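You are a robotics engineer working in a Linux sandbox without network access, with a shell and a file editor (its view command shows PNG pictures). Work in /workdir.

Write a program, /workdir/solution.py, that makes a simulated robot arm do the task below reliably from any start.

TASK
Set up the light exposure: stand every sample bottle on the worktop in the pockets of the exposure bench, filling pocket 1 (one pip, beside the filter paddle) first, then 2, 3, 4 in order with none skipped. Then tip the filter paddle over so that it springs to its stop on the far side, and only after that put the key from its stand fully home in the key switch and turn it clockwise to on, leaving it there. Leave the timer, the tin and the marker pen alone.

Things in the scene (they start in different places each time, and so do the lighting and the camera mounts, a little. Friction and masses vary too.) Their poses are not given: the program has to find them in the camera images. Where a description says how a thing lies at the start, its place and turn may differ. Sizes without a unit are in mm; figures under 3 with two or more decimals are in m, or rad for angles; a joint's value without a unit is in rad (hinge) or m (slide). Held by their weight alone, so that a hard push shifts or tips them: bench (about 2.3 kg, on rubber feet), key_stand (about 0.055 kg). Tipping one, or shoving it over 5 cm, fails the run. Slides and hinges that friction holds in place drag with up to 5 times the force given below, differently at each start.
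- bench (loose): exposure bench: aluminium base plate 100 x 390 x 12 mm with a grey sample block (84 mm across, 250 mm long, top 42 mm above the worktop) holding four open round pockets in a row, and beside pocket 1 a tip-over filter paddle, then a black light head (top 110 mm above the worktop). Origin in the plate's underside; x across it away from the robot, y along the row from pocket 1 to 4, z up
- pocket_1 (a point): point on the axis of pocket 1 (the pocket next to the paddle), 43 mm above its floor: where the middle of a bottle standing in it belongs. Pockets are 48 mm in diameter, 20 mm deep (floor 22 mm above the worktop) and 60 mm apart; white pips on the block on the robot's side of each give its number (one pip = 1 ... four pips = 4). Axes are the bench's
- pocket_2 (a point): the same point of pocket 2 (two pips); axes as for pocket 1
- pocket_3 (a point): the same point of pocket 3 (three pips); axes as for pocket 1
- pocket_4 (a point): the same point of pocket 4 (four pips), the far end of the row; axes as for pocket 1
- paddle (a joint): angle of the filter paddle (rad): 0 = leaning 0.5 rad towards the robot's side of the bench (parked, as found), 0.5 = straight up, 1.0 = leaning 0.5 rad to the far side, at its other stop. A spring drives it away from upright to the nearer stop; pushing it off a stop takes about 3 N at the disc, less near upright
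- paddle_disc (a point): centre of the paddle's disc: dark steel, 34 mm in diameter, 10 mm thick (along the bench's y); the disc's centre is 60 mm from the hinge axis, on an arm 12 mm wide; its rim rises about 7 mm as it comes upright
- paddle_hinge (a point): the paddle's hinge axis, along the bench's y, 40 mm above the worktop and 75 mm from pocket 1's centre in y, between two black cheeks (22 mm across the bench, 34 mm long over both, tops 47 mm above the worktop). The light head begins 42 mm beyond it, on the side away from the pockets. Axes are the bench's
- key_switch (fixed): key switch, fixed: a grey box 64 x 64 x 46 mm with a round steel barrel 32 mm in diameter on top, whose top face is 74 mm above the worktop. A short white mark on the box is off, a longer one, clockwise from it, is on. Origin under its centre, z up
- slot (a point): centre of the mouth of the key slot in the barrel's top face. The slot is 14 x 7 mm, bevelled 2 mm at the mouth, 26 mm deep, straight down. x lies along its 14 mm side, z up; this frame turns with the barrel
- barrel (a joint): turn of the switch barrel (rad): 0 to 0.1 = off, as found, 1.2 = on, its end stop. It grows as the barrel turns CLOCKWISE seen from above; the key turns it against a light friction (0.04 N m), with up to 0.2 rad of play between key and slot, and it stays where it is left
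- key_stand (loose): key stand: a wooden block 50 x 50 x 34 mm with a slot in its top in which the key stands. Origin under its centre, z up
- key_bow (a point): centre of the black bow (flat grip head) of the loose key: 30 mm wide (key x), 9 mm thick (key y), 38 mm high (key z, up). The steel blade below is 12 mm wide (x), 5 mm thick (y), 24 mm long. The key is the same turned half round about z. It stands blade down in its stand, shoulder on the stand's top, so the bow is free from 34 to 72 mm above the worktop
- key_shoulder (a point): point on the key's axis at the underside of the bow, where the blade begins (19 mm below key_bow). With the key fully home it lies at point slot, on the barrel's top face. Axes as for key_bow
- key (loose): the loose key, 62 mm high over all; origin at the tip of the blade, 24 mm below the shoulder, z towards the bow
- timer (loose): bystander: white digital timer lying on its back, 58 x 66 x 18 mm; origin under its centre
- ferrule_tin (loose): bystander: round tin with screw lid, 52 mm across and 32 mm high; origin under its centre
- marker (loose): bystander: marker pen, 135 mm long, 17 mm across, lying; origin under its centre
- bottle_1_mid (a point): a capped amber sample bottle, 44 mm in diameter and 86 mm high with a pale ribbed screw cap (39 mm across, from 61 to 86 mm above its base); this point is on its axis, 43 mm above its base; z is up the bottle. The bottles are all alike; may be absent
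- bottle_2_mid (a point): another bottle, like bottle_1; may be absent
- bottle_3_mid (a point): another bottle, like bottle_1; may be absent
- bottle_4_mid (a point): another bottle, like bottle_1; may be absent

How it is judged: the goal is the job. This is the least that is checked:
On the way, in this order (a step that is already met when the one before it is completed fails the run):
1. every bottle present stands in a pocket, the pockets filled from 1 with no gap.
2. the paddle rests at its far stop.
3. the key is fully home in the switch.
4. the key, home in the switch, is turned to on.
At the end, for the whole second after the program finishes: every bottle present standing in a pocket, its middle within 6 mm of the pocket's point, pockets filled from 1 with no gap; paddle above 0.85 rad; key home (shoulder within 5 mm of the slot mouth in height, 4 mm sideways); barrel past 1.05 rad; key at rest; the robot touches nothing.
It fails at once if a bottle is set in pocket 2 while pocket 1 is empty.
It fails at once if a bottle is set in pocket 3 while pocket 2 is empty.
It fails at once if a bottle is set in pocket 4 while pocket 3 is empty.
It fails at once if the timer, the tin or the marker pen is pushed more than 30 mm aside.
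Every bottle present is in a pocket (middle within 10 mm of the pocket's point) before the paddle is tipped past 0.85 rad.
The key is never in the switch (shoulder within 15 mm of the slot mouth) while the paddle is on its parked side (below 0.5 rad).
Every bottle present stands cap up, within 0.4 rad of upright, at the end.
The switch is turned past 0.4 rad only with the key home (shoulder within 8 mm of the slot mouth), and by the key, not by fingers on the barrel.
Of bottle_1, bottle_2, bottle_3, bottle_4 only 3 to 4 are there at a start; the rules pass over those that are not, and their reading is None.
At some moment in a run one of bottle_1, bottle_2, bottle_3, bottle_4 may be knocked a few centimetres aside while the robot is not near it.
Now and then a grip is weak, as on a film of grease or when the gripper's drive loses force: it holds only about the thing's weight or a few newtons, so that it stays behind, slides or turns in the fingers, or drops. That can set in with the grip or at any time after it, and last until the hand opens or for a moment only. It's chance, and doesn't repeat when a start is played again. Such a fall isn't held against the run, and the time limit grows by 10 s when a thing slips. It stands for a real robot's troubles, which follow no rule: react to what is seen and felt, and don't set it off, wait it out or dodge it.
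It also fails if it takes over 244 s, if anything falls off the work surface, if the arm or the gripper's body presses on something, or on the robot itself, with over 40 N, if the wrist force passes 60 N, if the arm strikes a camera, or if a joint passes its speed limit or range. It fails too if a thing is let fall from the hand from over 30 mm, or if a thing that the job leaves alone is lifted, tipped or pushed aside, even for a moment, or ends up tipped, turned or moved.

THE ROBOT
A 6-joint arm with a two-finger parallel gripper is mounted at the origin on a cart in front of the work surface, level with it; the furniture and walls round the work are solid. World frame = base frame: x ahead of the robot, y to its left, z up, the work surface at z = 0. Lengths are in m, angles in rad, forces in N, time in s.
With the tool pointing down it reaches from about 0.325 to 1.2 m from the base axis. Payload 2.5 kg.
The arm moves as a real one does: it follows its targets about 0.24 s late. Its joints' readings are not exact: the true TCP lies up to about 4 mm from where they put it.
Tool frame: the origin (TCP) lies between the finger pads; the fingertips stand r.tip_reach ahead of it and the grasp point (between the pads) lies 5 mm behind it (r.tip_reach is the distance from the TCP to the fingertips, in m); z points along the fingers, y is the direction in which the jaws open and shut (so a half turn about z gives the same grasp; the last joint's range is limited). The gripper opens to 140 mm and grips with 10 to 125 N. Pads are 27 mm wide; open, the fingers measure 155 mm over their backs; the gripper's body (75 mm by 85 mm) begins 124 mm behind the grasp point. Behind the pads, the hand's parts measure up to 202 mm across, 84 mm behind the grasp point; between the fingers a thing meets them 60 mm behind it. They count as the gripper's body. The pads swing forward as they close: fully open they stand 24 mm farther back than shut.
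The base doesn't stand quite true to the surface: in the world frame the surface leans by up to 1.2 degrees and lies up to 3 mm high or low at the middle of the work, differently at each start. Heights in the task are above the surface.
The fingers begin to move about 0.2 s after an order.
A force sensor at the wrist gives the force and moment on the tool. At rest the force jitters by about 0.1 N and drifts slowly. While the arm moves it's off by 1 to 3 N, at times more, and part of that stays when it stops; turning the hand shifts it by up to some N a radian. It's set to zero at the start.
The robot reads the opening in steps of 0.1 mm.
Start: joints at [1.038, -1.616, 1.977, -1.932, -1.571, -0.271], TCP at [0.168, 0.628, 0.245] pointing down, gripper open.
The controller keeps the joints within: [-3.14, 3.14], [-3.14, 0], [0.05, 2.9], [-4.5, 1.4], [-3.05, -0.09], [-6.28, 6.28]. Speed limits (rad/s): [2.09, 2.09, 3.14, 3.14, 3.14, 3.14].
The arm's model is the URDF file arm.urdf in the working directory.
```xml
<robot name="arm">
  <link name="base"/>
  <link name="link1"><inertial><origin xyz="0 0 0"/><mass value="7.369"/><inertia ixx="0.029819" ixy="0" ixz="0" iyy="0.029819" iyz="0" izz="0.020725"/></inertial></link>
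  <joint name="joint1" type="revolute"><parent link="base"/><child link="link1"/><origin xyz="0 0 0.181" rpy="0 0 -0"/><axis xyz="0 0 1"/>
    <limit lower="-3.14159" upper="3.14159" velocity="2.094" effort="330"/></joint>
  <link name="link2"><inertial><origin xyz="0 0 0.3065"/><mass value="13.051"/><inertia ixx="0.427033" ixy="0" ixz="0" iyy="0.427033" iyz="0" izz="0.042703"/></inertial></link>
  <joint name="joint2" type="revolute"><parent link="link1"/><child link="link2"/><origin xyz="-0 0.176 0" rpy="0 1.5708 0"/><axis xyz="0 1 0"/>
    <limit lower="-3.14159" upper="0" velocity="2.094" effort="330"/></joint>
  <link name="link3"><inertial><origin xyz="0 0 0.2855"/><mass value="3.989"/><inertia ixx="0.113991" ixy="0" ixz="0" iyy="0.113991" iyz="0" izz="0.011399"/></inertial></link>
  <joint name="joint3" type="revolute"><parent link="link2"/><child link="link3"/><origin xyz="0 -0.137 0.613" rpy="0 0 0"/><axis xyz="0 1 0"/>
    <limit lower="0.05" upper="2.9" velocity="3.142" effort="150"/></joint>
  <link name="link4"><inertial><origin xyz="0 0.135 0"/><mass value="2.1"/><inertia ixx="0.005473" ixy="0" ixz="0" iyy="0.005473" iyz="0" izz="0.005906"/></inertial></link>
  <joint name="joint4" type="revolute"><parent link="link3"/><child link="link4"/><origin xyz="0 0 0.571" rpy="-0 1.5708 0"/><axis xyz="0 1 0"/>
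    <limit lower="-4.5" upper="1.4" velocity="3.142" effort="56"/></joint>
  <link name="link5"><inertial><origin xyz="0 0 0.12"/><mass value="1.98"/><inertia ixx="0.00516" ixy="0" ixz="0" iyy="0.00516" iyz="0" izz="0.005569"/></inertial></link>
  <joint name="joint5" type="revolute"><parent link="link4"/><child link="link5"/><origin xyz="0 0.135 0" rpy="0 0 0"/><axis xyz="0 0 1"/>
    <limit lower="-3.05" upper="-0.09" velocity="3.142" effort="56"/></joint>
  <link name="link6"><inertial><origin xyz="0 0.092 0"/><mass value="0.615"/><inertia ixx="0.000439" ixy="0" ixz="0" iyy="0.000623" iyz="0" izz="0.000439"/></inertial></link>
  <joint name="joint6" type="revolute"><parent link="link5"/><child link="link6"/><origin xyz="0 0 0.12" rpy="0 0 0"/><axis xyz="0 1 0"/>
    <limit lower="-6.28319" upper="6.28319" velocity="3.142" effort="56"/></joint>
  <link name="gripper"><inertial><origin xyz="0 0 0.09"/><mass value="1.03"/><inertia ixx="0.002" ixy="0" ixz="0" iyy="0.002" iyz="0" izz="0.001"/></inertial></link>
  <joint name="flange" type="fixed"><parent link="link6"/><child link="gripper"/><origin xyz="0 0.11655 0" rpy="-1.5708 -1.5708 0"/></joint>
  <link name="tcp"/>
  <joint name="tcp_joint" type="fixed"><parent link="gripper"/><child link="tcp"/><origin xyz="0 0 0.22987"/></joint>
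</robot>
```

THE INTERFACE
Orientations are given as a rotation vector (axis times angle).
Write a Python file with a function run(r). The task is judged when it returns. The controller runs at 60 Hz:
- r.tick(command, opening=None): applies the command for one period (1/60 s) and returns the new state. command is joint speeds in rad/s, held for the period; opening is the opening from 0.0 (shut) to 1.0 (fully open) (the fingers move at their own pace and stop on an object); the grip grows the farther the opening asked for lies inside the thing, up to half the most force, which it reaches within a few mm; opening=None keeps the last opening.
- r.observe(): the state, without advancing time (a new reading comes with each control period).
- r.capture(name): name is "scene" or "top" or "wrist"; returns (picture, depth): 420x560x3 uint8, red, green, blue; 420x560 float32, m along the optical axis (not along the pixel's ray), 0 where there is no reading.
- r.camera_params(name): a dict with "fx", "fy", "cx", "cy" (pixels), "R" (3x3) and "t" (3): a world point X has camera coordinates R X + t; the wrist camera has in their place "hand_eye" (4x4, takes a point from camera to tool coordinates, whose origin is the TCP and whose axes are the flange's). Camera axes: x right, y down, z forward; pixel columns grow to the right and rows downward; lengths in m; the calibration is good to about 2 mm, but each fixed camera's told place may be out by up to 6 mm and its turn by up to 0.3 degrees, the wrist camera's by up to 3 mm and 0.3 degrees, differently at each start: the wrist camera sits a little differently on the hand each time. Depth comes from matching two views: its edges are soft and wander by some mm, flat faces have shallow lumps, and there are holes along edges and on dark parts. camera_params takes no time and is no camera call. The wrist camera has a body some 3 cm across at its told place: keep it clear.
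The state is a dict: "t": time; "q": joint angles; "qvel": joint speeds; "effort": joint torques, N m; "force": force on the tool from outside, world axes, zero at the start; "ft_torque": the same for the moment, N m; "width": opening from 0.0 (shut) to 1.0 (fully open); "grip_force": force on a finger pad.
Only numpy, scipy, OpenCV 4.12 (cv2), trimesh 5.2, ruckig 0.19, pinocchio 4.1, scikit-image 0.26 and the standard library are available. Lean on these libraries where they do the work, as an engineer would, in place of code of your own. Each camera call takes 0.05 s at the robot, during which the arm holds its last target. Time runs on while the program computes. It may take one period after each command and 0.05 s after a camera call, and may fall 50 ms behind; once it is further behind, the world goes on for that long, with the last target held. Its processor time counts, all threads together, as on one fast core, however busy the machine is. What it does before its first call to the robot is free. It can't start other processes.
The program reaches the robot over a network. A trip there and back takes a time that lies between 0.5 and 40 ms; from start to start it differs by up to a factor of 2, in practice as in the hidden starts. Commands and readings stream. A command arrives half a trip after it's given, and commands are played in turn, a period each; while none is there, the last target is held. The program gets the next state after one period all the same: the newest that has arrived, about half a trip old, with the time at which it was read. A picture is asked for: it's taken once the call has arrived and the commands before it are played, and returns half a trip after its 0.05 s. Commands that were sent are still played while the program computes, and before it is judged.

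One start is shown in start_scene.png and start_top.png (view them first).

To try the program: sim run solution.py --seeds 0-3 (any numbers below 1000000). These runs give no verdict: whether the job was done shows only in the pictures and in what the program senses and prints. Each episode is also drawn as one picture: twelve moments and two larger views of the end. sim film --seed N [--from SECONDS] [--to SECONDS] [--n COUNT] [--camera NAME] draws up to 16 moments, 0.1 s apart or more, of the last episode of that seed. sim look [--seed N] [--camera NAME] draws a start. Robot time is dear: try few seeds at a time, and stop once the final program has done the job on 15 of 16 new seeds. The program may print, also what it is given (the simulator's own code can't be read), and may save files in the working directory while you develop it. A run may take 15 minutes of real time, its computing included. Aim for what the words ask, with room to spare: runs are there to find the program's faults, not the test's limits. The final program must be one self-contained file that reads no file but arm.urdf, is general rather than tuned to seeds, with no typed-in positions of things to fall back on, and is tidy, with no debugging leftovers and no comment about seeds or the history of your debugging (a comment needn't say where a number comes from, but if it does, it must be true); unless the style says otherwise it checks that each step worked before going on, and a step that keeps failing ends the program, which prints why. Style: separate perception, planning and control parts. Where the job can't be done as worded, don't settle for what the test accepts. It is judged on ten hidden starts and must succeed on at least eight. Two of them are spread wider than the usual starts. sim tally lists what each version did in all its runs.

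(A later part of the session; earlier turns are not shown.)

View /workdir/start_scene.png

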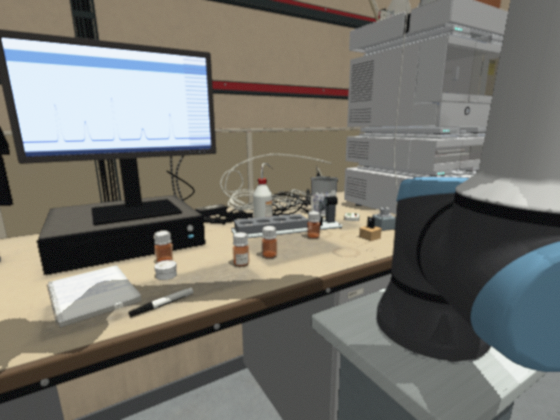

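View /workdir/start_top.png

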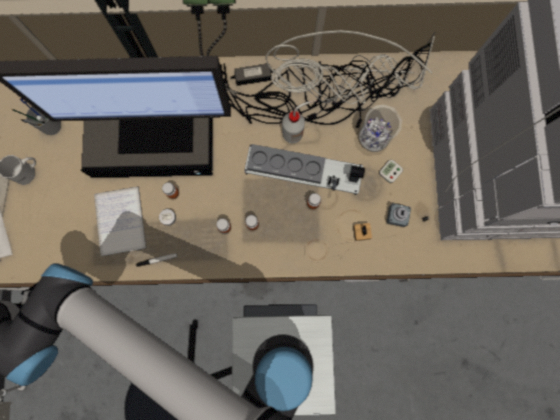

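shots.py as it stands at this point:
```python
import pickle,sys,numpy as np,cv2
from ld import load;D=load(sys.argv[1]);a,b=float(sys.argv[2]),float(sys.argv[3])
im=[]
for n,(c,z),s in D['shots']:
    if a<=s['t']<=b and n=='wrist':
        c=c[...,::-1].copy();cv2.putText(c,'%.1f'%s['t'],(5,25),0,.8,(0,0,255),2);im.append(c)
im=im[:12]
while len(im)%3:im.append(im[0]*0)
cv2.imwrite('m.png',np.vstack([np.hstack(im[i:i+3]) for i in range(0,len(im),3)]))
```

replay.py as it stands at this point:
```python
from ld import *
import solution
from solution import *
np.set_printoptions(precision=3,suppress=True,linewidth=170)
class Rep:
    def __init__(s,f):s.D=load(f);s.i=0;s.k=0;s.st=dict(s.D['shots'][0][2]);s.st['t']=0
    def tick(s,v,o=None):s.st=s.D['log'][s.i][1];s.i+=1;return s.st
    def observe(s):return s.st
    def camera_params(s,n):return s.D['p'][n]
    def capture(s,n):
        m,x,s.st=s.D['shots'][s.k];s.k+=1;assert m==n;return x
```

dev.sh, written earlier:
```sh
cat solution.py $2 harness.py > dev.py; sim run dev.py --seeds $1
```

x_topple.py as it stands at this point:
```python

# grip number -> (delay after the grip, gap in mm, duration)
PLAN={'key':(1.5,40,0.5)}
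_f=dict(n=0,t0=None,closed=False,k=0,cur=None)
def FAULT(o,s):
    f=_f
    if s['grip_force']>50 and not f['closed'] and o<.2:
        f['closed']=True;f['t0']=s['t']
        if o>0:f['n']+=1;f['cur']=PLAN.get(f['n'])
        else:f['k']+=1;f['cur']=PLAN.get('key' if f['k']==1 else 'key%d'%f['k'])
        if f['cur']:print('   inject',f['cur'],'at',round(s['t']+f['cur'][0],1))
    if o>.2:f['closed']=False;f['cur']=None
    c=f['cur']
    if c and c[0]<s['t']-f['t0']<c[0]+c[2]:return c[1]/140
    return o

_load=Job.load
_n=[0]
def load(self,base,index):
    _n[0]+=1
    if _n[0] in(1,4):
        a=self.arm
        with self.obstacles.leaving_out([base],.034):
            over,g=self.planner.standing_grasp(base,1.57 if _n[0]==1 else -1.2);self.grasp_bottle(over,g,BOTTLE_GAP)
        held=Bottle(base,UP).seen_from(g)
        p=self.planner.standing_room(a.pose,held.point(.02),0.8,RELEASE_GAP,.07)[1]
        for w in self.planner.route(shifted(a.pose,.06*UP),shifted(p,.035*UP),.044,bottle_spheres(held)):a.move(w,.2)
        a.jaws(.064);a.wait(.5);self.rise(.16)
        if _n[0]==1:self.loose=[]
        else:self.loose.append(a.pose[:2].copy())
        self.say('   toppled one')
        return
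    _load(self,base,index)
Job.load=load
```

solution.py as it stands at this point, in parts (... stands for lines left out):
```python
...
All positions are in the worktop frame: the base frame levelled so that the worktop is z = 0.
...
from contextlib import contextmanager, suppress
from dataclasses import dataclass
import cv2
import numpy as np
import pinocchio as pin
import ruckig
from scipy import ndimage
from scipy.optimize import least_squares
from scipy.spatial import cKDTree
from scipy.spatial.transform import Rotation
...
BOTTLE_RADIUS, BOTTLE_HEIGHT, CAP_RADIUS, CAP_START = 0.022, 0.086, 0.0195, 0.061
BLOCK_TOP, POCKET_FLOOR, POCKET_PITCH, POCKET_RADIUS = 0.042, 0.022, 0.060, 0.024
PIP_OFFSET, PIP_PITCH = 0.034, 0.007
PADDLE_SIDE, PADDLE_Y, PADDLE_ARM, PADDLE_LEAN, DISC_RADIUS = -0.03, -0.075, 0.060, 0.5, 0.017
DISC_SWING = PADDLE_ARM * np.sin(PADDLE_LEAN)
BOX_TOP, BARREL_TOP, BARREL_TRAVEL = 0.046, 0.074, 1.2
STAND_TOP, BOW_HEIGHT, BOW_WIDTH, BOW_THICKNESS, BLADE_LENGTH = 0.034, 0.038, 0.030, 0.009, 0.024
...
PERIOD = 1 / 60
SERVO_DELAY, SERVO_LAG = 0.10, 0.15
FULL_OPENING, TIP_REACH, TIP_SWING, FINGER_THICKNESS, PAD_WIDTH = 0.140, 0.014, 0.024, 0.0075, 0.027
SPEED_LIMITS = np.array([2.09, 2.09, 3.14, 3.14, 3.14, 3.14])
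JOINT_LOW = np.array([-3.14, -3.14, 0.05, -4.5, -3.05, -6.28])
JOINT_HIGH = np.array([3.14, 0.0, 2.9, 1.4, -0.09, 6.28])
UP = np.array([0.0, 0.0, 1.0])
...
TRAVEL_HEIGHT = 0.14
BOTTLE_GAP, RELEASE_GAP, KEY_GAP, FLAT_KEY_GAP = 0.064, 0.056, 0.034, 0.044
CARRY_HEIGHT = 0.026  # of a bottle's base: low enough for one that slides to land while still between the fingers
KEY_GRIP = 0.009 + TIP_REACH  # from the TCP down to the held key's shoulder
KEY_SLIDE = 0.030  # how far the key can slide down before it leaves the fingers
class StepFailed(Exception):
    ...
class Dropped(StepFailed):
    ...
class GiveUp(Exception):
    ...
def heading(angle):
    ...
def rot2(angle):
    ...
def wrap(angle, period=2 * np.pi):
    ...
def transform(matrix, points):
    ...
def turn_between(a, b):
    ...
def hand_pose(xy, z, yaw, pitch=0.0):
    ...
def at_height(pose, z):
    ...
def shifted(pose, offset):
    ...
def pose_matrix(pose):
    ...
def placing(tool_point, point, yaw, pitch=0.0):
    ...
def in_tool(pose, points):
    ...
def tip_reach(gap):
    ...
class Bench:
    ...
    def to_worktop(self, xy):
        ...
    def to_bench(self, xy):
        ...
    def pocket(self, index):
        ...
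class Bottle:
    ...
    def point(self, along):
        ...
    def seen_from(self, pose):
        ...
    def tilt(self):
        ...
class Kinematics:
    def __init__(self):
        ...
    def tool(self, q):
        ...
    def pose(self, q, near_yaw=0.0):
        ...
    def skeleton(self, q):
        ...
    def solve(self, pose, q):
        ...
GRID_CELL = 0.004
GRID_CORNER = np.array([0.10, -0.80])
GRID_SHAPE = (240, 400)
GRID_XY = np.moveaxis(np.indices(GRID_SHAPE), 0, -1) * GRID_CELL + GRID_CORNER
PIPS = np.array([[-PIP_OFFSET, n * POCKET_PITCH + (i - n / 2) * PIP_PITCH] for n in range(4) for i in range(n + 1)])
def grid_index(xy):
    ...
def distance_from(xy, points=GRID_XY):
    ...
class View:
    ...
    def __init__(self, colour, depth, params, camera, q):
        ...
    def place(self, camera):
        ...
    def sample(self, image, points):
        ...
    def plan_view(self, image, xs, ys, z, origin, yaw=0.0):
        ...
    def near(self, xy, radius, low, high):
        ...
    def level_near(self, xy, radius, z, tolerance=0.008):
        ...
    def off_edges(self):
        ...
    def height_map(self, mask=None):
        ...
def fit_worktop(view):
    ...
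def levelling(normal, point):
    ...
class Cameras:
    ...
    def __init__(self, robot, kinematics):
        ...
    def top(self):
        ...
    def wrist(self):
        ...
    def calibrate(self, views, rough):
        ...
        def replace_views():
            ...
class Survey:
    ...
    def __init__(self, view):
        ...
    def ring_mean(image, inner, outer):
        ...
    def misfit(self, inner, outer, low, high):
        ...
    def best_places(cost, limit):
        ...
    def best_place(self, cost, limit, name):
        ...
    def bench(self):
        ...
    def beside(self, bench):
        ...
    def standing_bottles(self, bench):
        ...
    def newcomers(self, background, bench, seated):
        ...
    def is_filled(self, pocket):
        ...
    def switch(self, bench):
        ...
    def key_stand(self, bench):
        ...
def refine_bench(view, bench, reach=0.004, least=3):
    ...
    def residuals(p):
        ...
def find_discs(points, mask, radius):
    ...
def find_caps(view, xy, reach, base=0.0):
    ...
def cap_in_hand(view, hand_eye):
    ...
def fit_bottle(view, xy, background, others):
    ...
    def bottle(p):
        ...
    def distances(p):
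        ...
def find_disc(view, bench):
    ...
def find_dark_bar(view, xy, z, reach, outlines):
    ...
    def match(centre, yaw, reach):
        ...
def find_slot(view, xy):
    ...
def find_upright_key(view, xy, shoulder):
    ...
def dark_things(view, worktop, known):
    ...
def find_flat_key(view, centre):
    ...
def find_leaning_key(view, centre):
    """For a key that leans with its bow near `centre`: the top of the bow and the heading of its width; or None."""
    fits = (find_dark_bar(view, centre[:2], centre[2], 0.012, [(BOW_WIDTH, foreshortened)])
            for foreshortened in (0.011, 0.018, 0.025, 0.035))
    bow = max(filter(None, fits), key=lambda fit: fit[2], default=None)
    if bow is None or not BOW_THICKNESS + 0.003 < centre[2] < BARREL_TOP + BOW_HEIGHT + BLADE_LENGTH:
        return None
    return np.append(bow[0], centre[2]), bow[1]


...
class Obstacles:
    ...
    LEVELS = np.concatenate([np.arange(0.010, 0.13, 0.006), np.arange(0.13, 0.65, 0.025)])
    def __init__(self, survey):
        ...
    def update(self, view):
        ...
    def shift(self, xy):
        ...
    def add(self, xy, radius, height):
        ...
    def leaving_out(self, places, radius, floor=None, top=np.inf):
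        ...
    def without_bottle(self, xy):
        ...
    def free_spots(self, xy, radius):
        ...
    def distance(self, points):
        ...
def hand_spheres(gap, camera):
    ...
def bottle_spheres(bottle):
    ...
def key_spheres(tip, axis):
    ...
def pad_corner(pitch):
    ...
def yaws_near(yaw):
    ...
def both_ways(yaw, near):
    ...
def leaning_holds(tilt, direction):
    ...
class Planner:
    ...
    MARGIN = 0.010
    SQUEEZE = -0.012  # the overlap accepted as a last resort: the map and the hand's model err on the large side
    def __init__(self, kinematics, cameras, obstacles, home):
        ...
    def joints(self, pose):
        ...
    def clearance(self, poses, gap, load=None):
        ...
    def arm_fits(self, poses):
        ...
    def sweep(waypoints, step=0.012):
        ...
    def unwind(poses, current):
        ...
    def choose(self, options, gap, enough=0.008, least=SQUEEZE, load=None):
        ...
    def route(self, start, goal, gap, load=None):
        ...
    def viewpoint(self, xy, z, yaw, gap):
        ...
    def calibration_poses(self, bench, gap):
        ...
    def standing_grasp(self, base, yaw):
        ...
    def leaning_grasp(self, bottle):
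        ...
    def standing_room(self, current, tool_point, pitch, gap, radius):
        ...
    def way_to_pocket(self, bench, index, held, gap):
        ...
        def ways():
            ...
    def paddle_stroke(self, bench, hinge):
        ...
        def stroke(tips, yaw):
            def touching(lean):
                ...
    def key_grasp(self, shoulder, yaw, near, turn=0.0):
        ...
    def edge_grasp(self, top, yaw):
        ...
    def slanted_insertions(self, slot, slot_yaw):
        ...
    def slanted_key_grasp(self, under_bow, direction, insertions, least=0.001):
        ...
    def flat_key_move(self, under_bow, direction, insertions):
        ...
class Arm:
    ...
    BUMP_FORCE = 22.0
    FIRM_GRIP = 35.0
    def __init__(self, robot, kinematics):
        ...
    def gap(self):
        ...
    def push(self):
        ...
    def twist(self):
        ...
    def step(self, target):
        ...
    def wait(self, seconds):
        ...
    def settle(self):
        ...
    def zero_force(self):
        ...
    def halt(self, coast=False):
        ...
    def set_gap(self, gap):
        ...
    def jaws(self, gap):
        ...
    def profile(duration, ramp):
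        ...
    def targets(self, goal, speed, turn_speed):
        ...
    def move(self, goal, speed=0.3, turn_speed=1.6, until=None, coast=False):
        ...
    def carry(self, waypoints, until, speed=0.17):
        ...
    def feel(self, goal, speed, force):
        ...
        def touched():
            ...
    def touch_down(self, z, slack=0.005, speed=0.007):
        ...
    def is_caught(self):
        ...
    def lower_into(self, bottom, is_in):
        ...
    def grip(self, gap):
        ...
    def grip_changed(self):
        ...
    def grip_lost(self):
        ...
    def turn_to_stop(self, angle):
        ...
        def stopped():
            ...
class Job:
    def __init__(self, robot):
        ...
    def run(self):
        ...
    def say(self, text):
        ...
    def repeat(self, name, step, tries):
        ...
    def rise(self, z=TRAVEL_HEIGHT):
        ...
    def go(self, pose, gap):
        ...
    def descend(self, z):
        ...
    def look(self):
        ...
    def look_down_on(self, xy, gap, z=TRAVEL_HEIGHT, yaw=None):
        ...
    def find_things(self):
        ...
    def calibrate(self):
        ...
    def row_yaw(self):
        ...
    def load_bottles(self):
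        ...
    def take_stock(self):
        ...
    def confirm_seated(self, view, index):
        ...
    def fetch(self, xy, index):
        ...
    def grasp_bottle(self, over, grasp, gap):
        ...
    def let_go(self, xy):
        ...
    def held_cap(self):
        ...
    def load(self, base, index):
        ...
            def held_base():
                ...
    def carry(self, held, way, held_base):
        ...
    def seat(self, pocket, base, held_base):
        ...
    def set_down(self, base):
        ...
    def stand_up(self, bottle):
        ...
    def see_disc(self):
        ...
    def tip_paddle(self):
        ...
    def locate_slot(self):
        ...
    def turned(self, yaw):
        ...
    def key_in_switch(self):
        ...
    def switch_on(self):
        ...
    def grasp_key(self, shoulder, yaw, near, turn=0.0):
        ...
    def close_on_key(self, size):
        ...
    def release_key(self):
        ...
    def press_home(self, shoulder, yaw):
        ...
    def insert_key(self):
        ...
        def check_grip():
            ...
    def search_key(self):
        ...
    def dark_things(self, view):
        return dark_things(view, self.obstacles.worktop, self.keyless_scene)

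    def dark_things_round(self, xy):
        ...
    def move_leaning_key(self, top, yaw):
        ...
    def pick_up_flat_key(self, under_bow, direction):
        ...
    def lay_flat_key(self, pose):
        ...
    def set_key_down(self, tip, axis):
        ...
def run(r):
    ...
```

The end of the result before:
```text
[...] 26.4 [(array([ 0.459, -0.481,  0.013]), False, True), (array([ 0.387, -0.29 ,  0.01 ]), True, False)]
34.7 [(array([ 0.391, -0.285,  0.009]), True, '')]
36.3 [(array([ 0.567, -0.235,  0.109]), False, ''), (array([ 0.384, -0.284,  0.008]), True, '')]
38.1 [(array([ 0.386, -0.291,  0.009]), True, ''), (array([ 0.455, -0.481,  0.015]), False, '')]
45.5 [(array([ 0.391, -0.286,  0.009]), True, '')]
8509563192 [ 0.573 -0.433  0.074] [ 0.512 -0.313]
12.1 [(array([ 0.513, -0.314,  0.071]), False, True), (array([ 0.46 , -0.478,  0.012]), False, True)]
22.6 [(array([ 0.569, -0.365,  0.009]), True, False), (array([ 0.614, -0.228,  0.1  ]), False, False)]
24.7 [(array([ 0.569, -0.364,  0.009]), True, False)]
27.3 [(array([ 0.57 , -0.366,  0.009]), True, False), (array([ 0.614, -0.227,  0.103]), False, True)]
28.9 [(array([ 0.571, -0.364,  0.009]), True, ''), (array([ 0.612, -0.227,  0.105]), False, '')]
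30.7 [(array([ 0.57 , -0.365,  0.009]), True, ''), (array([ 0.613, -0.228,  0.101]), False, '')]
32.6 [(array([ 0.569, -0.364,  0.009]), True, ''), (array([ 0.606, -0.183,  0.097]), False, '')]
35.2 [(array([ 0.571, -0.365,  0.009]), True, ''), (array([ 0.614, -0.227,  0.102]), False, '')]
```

```bash
cd /workdir; python - <<'E'
exec(open('ed.py').read())
rep('''    fits = (find_dark_bar(view, centre[:2], centre[2], 0.012''','''    if centre[2] < 2 * BOW_THICKNESS:
        return None
    fits = (find_dark_bar(view, centre[:2], centre[2], 0.012''')
rep('''    if bow is None or not BOW_THICKNESS + 0.003 < centre[2] < BARREL_TOP + BOW_HEIGHT + BLADE_LENGTH:
        return None
    return np.append(bow[0], centre[2]), bow[1]''','''    return None if bow is None else (np.append(bow[0], centre[2]), bow[1])''')
rep('''        return dark_things(view, self.obstacles.worktop, self.keyless_scene)''','''        light_head_and_paddle = self.bench.to_worktop([0.0, PADDLE_Y - 0.04])
        return [thing for thing in dark_things(view, self.obstacles.worktop, self.keyless_scene)
                if thing[2] < 0.03 or distance_from(light_head_and_paddle, thing) > 0.07]''')
save()
E
sh dev.sh 7-9 x_key.py
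```

```text
seed 7: ran (81.06 s, 4.27 s of it while the program computed)
  peaks (forces smoothed over 0.04 s; joint_speed as a share of its limit): {'wrist_N': 19.36, 'joint_speed': 0.55}
  printed:
      0.0 s  finding the things
      0.0 s  calibrating the wrist camera
      8.0 s  loading the bottles
      8.0 s  tipping the paddle
      8.0 s  finding the slot
     10.6 s  switching on
       inject (2.35, 40, 0.5) at 19.3
     21.4 s    setback: the key slipped out of the hand
     25.8 s    moving the fallen key into the open
     44.3 s    picking up the fallen key
     72.8 s    the key is home
     79.0 s    the key is turned by 1.36 rad
     79.0 s  done
    d/run_9903206490.pkl
seed 8: ran (76.39 s, 4.36 s of it while the program computed)
  peaks (forces smoothed over 0.04 s; joint_speed as a share of its limit): {'wrist_N': 16.55, 'joint_speed': 0.55}
  printed:
      0.0 s  finding the things
      0.0 s  calibrating the wrist camera
      8.4 s  loading the bottles
      8.4 s  tipping the paddle
      8.4 s  finding the slot
     10.8 s  switching on
       inject (2.35, 40, 0.5) at 18.4
     20.7 s    setback: the key slipped out of the hand
     25.5 s    moving the fallen key into the open
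     41.6 s    picking up the fallen key
     68.2 s    the key is home
     74.3 s    the key is turned by 1.33 rad
     74.3 s  done
    d/run_9898861044.pkl
seed 9: ran (76.28 s, 4.41 s of it while the program computed)
  peaks (forces smoothed over 0.04 s; joint_speed as a share of its limit): {'wrist_N': 18.8, 'joint_speed': 0.55}
  printed:
      0.0 s  finding the things
      0.0 s  calibrating the wrist camera
      8.3 s  loading the bottles
      8.3 s  tipping the paddle
      8.3 s  finding the slot
     10.7 s  switching on
       inject (2.35, 40, 0.5) at 19.7
     22.1 s    setback: the key slipped out of the hand
     26.8 s    moving the fallen key into the open
     41.5 s    picking up the fallen key
     67.9 s    the key is home
     74.3 s    the key is turned by 1.36 rad
     74.3 s  done
    d/run_9902714345.pkl
seed 7 drawn, picture: /workdir/pics/film_45_7.png
seed 8 drawn, picture: /workdir/pics/film_45_8.png
seed 9 drawn, picture: /workdir/pics/film_45_9.png
3 run
```

```bash
cd /workdir; cat > x_block.py <<'E'

_k=Kinematics();_f=dict(n=0,closed=False,t=None,k=0,key=False,t0=0)
def FAULT(o,s):
    f=_f
    if s['grip_force']>50 and not f['closed'] and o<.2:
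        f.update(closed=True,t=None,key=o==0,t0=s['t']);f['k' if o==0 else 'n']+=1
    if o>.2:f['closed']=False
    if not f['closed']:return o
    if f['key']:
        return 9.6/140 if f['k']==1 and 1.55<s['t']-f['t0']<2.2 else o
    if f['t'] is None and _k.pose(s['q'])[2]>.097:f['t']=s['t']
    d={1:.45,3:.7}.get(f['n'])
    if d and f['t'] and s['t']>f['t']+d:
        if s['t']<f['t']+d+.02:print('   inject',s['t'])
        return 44.6/140
    return o
E
sh dev.sh 13-14 x_block.py; sed -i "s/^PLAN=.*/PLAN={}/; s/if _n\[0\] in(1,4)/if _n[0] in(1,3)/" x_topple.py; cat >> x_topple.py <<'E'
Job.tip_paddle=Job.locate_slot=Job.switch_on=lambda s:None
E
sh dev.sh 4 x_topple.py;sh dev.sh 15 x_topple.py
```

```text
seed 13: ran (145.25 s, 4.69 s of it while the program computed)
  peaks (forces smoothed over 0.04 s; joint_speed as a share of its limit): {'wrist_N': 10.6, 'joint_speed': 0.55}
  printed:
      0.0 s  finding the things
      0.0 s  calibrating the wrist camera
      8.3 s  loading the bottles
     15.4 s    the grip gave way: the bottle has slid -0 mm
     19.3 s    setback: the bottle slipped in the hand
     34.0 s    pocket 1 is filled
       inject 43.75
     44.2 s    the grip gave way: the bottle has slid 16 mm
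     46.0 s    setback: the bottle slid down over its pocket
     52.5 s    the grip gave way: the bottle has slid -0 mm
     59.8 s    setback: the bottle slipped in the hand
     74.8 s    pocket 2 is filled
     90.5 s    pocket 3 is filled
     94.0 s    3 in pockets, 0 left
     94.0 s  tipping the paddle
    106.4 s  finding the slot
    108.0 s  switching on
    118.8 s    setback: the key slipped out of the hand
    136.4 s    the key is home
    142.7 s    the key is turned by 1.37 rad
    142.7 s  done
    d/run_296455278.pkl
seed 14: ran (246.69 s, 11.75 s of it while the program computed)
  peaks (forces smoothed over 0.04 s; joint_speed as a share of its limit): {'wrist_N': 17.78, 'joint_speed': 0.55}
  printed:
      0.0 s  finding the things
      0.0 s  calibrating the wrist camera
      8.3 s  loading the bottles
       inject 17.8917
     18.7 s    the grip gave way: the bottle has slid 16 mm
     25.4 s    setback: the bottle slipped in the hand
     27.3 s    standing up a bottle that is 1.60 rad off upright
       inject 51.9667
     52.5 s    the grip gave way: the bottle has slid 16 mm
     59.6 s    setback: the bottle slipped in the hand
     61.5 s    standing up a bottle that is 1.59 rad off upright
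     69.2 s    setback: the grip on the bottle gave way
     72.2 s    standing up a bottle that is 1.59 rad off upright
    102.5 s    pocket 1 is filled
    117.7 s    pocket 2 is filled
    134.0 s    pocket 3 is filled
    152.2 s    pocket 4 is filled
    155.7 s    4 in pockets, 0 left
    155.7 s  tipping the paddle
    168.2 s  finding the slot
    170.0 s  switching on
    180.6 s    setback: the key slipped out of the hand
    189.4 s    setback: the key is nowhere to be seen
    198.4 s    setback: the key is nowhere to be seen
    207.4 s    setback: the key is nowhere to be seen
    216.5 s    setback: the key is nowhere to be seen
    225.5 s    setback: the key is nowhere to be seen
    234.6 s    setback: the key is nowhere to be seen
    243.6 s    setback: the key is nowhere to be seen
    stopped: switching on failed 8 times, last because the key is nowhere to be seen
    d/run_482513500.pkl
seed 13 drawn, picture: /workdir/pics/film_47_13.png
seed 14 drawn, picture: /workdir/pics/film_47_14.png
2 run
seed 4: ran (133.1 s, 3.08 s of it while the program computed)
  peaks (forces smoothed over 0.04 s; joint_speed as a share of its limit): {'wrist_N': 12.12, 'joint_speed': 0.54}
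  printed:
      0.0 s  finding the things
      0.0 s  calibrating the wrist camera
      8.1 s  loading the bottles
     18.4 s     toppled one
     23.5 s    0 in pockets, 3 left
     28.5 s    standing up a bottle that is 1.59 rad off upright
     58.7 s    pocket 1 is filled
     70.7 s     toppled one
     76.9 s    standing up a bottle that is 1.60 rad off upright
    111.8 s    pocket 2 is filled
    127.7 s    pocket 3 is filled
    130.9 s    3 in pockets, 0 left
    130.9 s  tipping the paddle
    130.9 s  finding the slot
    130.9 s  switching on
    130.9 s  done
    d/run_812403027.pkl
seed 4 drawn, picture: /workdir/pics/film_48_4.png
1 run
seed 15: ran (162.16 s, 3.56 s of it while the program computed)
  peaks (forces smoothed over 0.04 s; joint_speed as a share of its limit): {'wrist_N': 11.34, 'joint_speed': 0.54}
  printed:
      0.0 s  finding the things
      0.0 s  calibrating the wrist camera
      8.2 s  loading the bottles
     18.3 s     toppled one
     23.4 s    0 in pockets, 4 left
     28.7 s    standing up a bottle that is 1.60 rad off upright
     59.9 s    pocket 1 is filled
     73.6 s     toppled one
     76.6 s    standing up a bottle that is 1.59 rad off upright
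    107.4 s    pocket 2 is filled
    123.6 s    pocket 3 is filled
    130.8 s    the grip gave way: the bottle has slid -0 mm
    133.7 s    setback: the bottle slipped in the hand
    138.5 s    the grip gave way: the bottle has slid -0 mm
    140.7 s    setback: the bottle slipped in the hand
    156.3 s    pocket 4 is filled
    159.7 s    4 in pockets, 0 left
    159.7 s  tipping the paddle
    159.7 s  finding the slot
    159.7 s  switching on
    159.7 s  done
    d/run_1178970739.pkl
seed 15 drawn, picture: /workdir/pics/film_49_15.png
1 run
```

```bash
cd /workdir; python shots.py d/run_482513500.pkl 171 190; sim film --seed 14 --from 17.5 --to 26 --n 12 --camera wrist
```

View /workdir/m.png

View /workdir/pics/part_7_14.png

```text
picture: /workdir/pics/part_7_14.png
```

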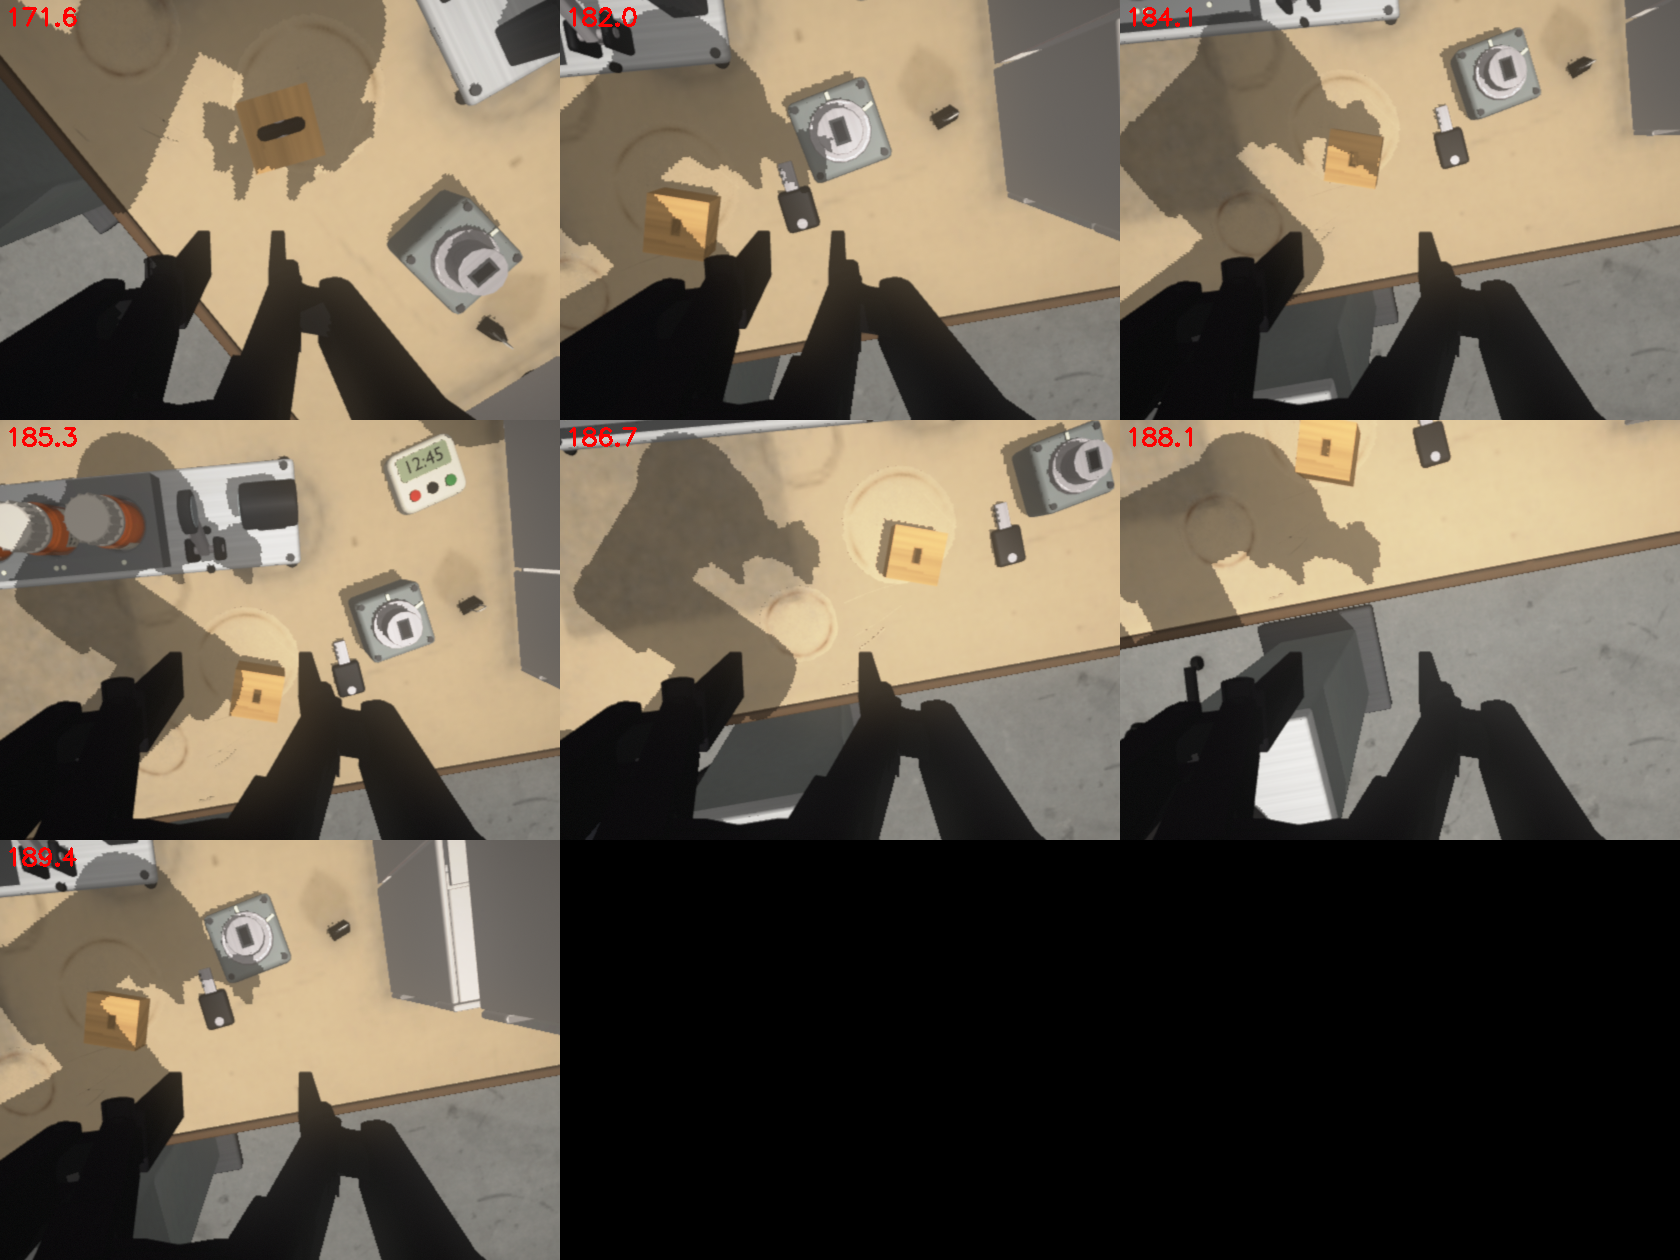

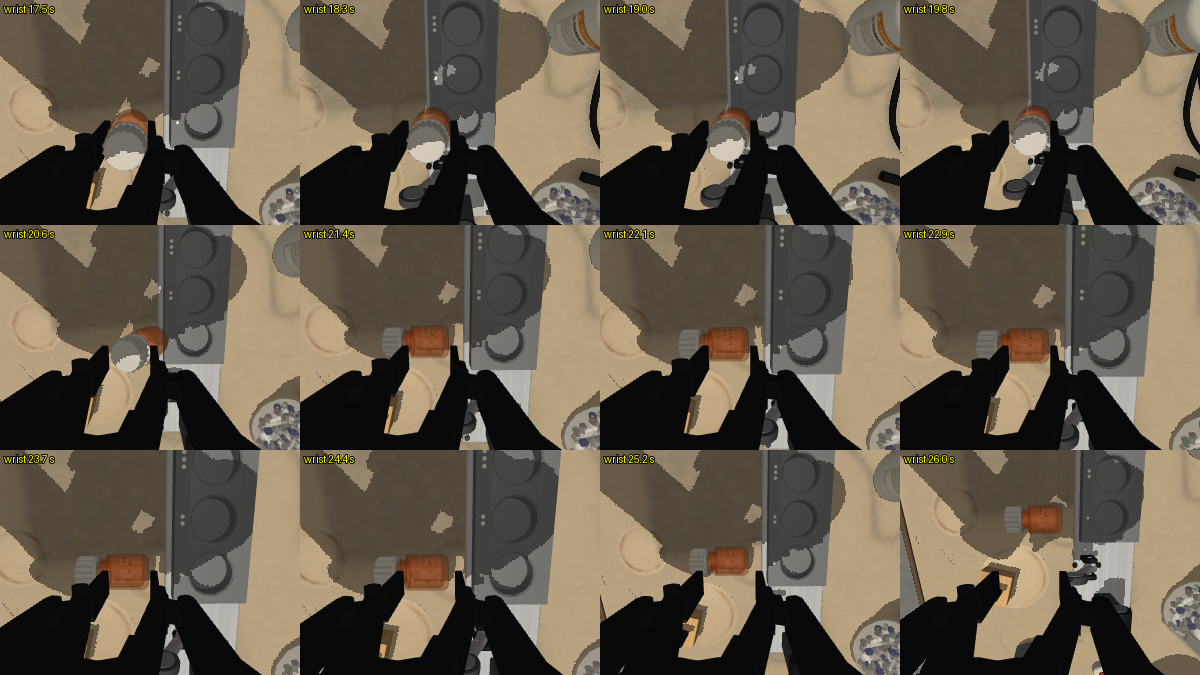

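```bash
cd /workdir; cat > t6.py <<'E'
from replay import *
r=Rep('d/run_482513500.pkl');j=Job(r)
class Stop(Exception):pass
def dt(self,v):
    m=v.near([.37,-.31],.06,.006,.012)&(v.colour.max(2)<110);p=np.median(v.points[m],0);print(p,m.sum(),np.percentile(v.colour.max(2)[m],[10,50,90]),np.median(v.colour.max(2)[v.valid]),self.obstacles.worktop[grid_index(p[:2])])
    i,k=grid_index(p[:2]);print((self.keyless_scene[i-6:i+7,k-6:k+7]*1000).astype(int));raise Stop
Job.dark_things=dt
try:j.run()
except Stop:pass
E
python t6.py | tail -16
```

```text
  0.0 s  finding the things
  0.0 s  calibrating the wrist camera
  8.3 s  loading the bottles
 18.7 s    the grip gave way: the bottle has slid 16 mm
 25.5 s    setback: the bottle slipped in the hand
 27.3 s    standing up a bottle that is 1.59 rad off upright
 32.2 s    setback: the fingers met something on the way down
 35.4 s    setback: no bottle is where one was expected
 37.0 s    setback: no bottle is where one was expected
 38.6 s    setback: no bottle is where one was expected
Traceback (most recent call last):
  File "/workdir/t6.py", line 8, in <module>
    try:j.run()
        ~~~~~^^
  File "/workdir/solution.py", line 1238, in run
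    self.repeat("loading the bottles", self.load_bottles, 12)
    ~~~~~~~~~~~^^^^^^^^^^^^^^^^^^^^^^^^^^^^^^^^^^^^^^^^^^^^^^
  File "/workdir/solution.py", line 1251, in repeat
    return step()
  File "/workdir/solution.py", line 1331, in load_bottles
    self.take_stock()
    ~~~~~~~~~~~~~~~^^
  File "/workdir/solution.py", line 1345, in take_stock
    survey = Survey(self.cameras.top())
                    ~~~~~~~~~~~~~~~~^^
  File "/workdir/solution.py", line 300, in top
    shots = [self.robot.capture("top") for _ in range(4)]
             ~~~~~~~~~~~~~~~~~~^^^^^^^
  File "/workdir/replay.py", line 11, in capture
    m,x,s.st=s.D['shots'][s.k];s.k+=1;assert m==n;return x
                                             ^^^^
AssertionError
```

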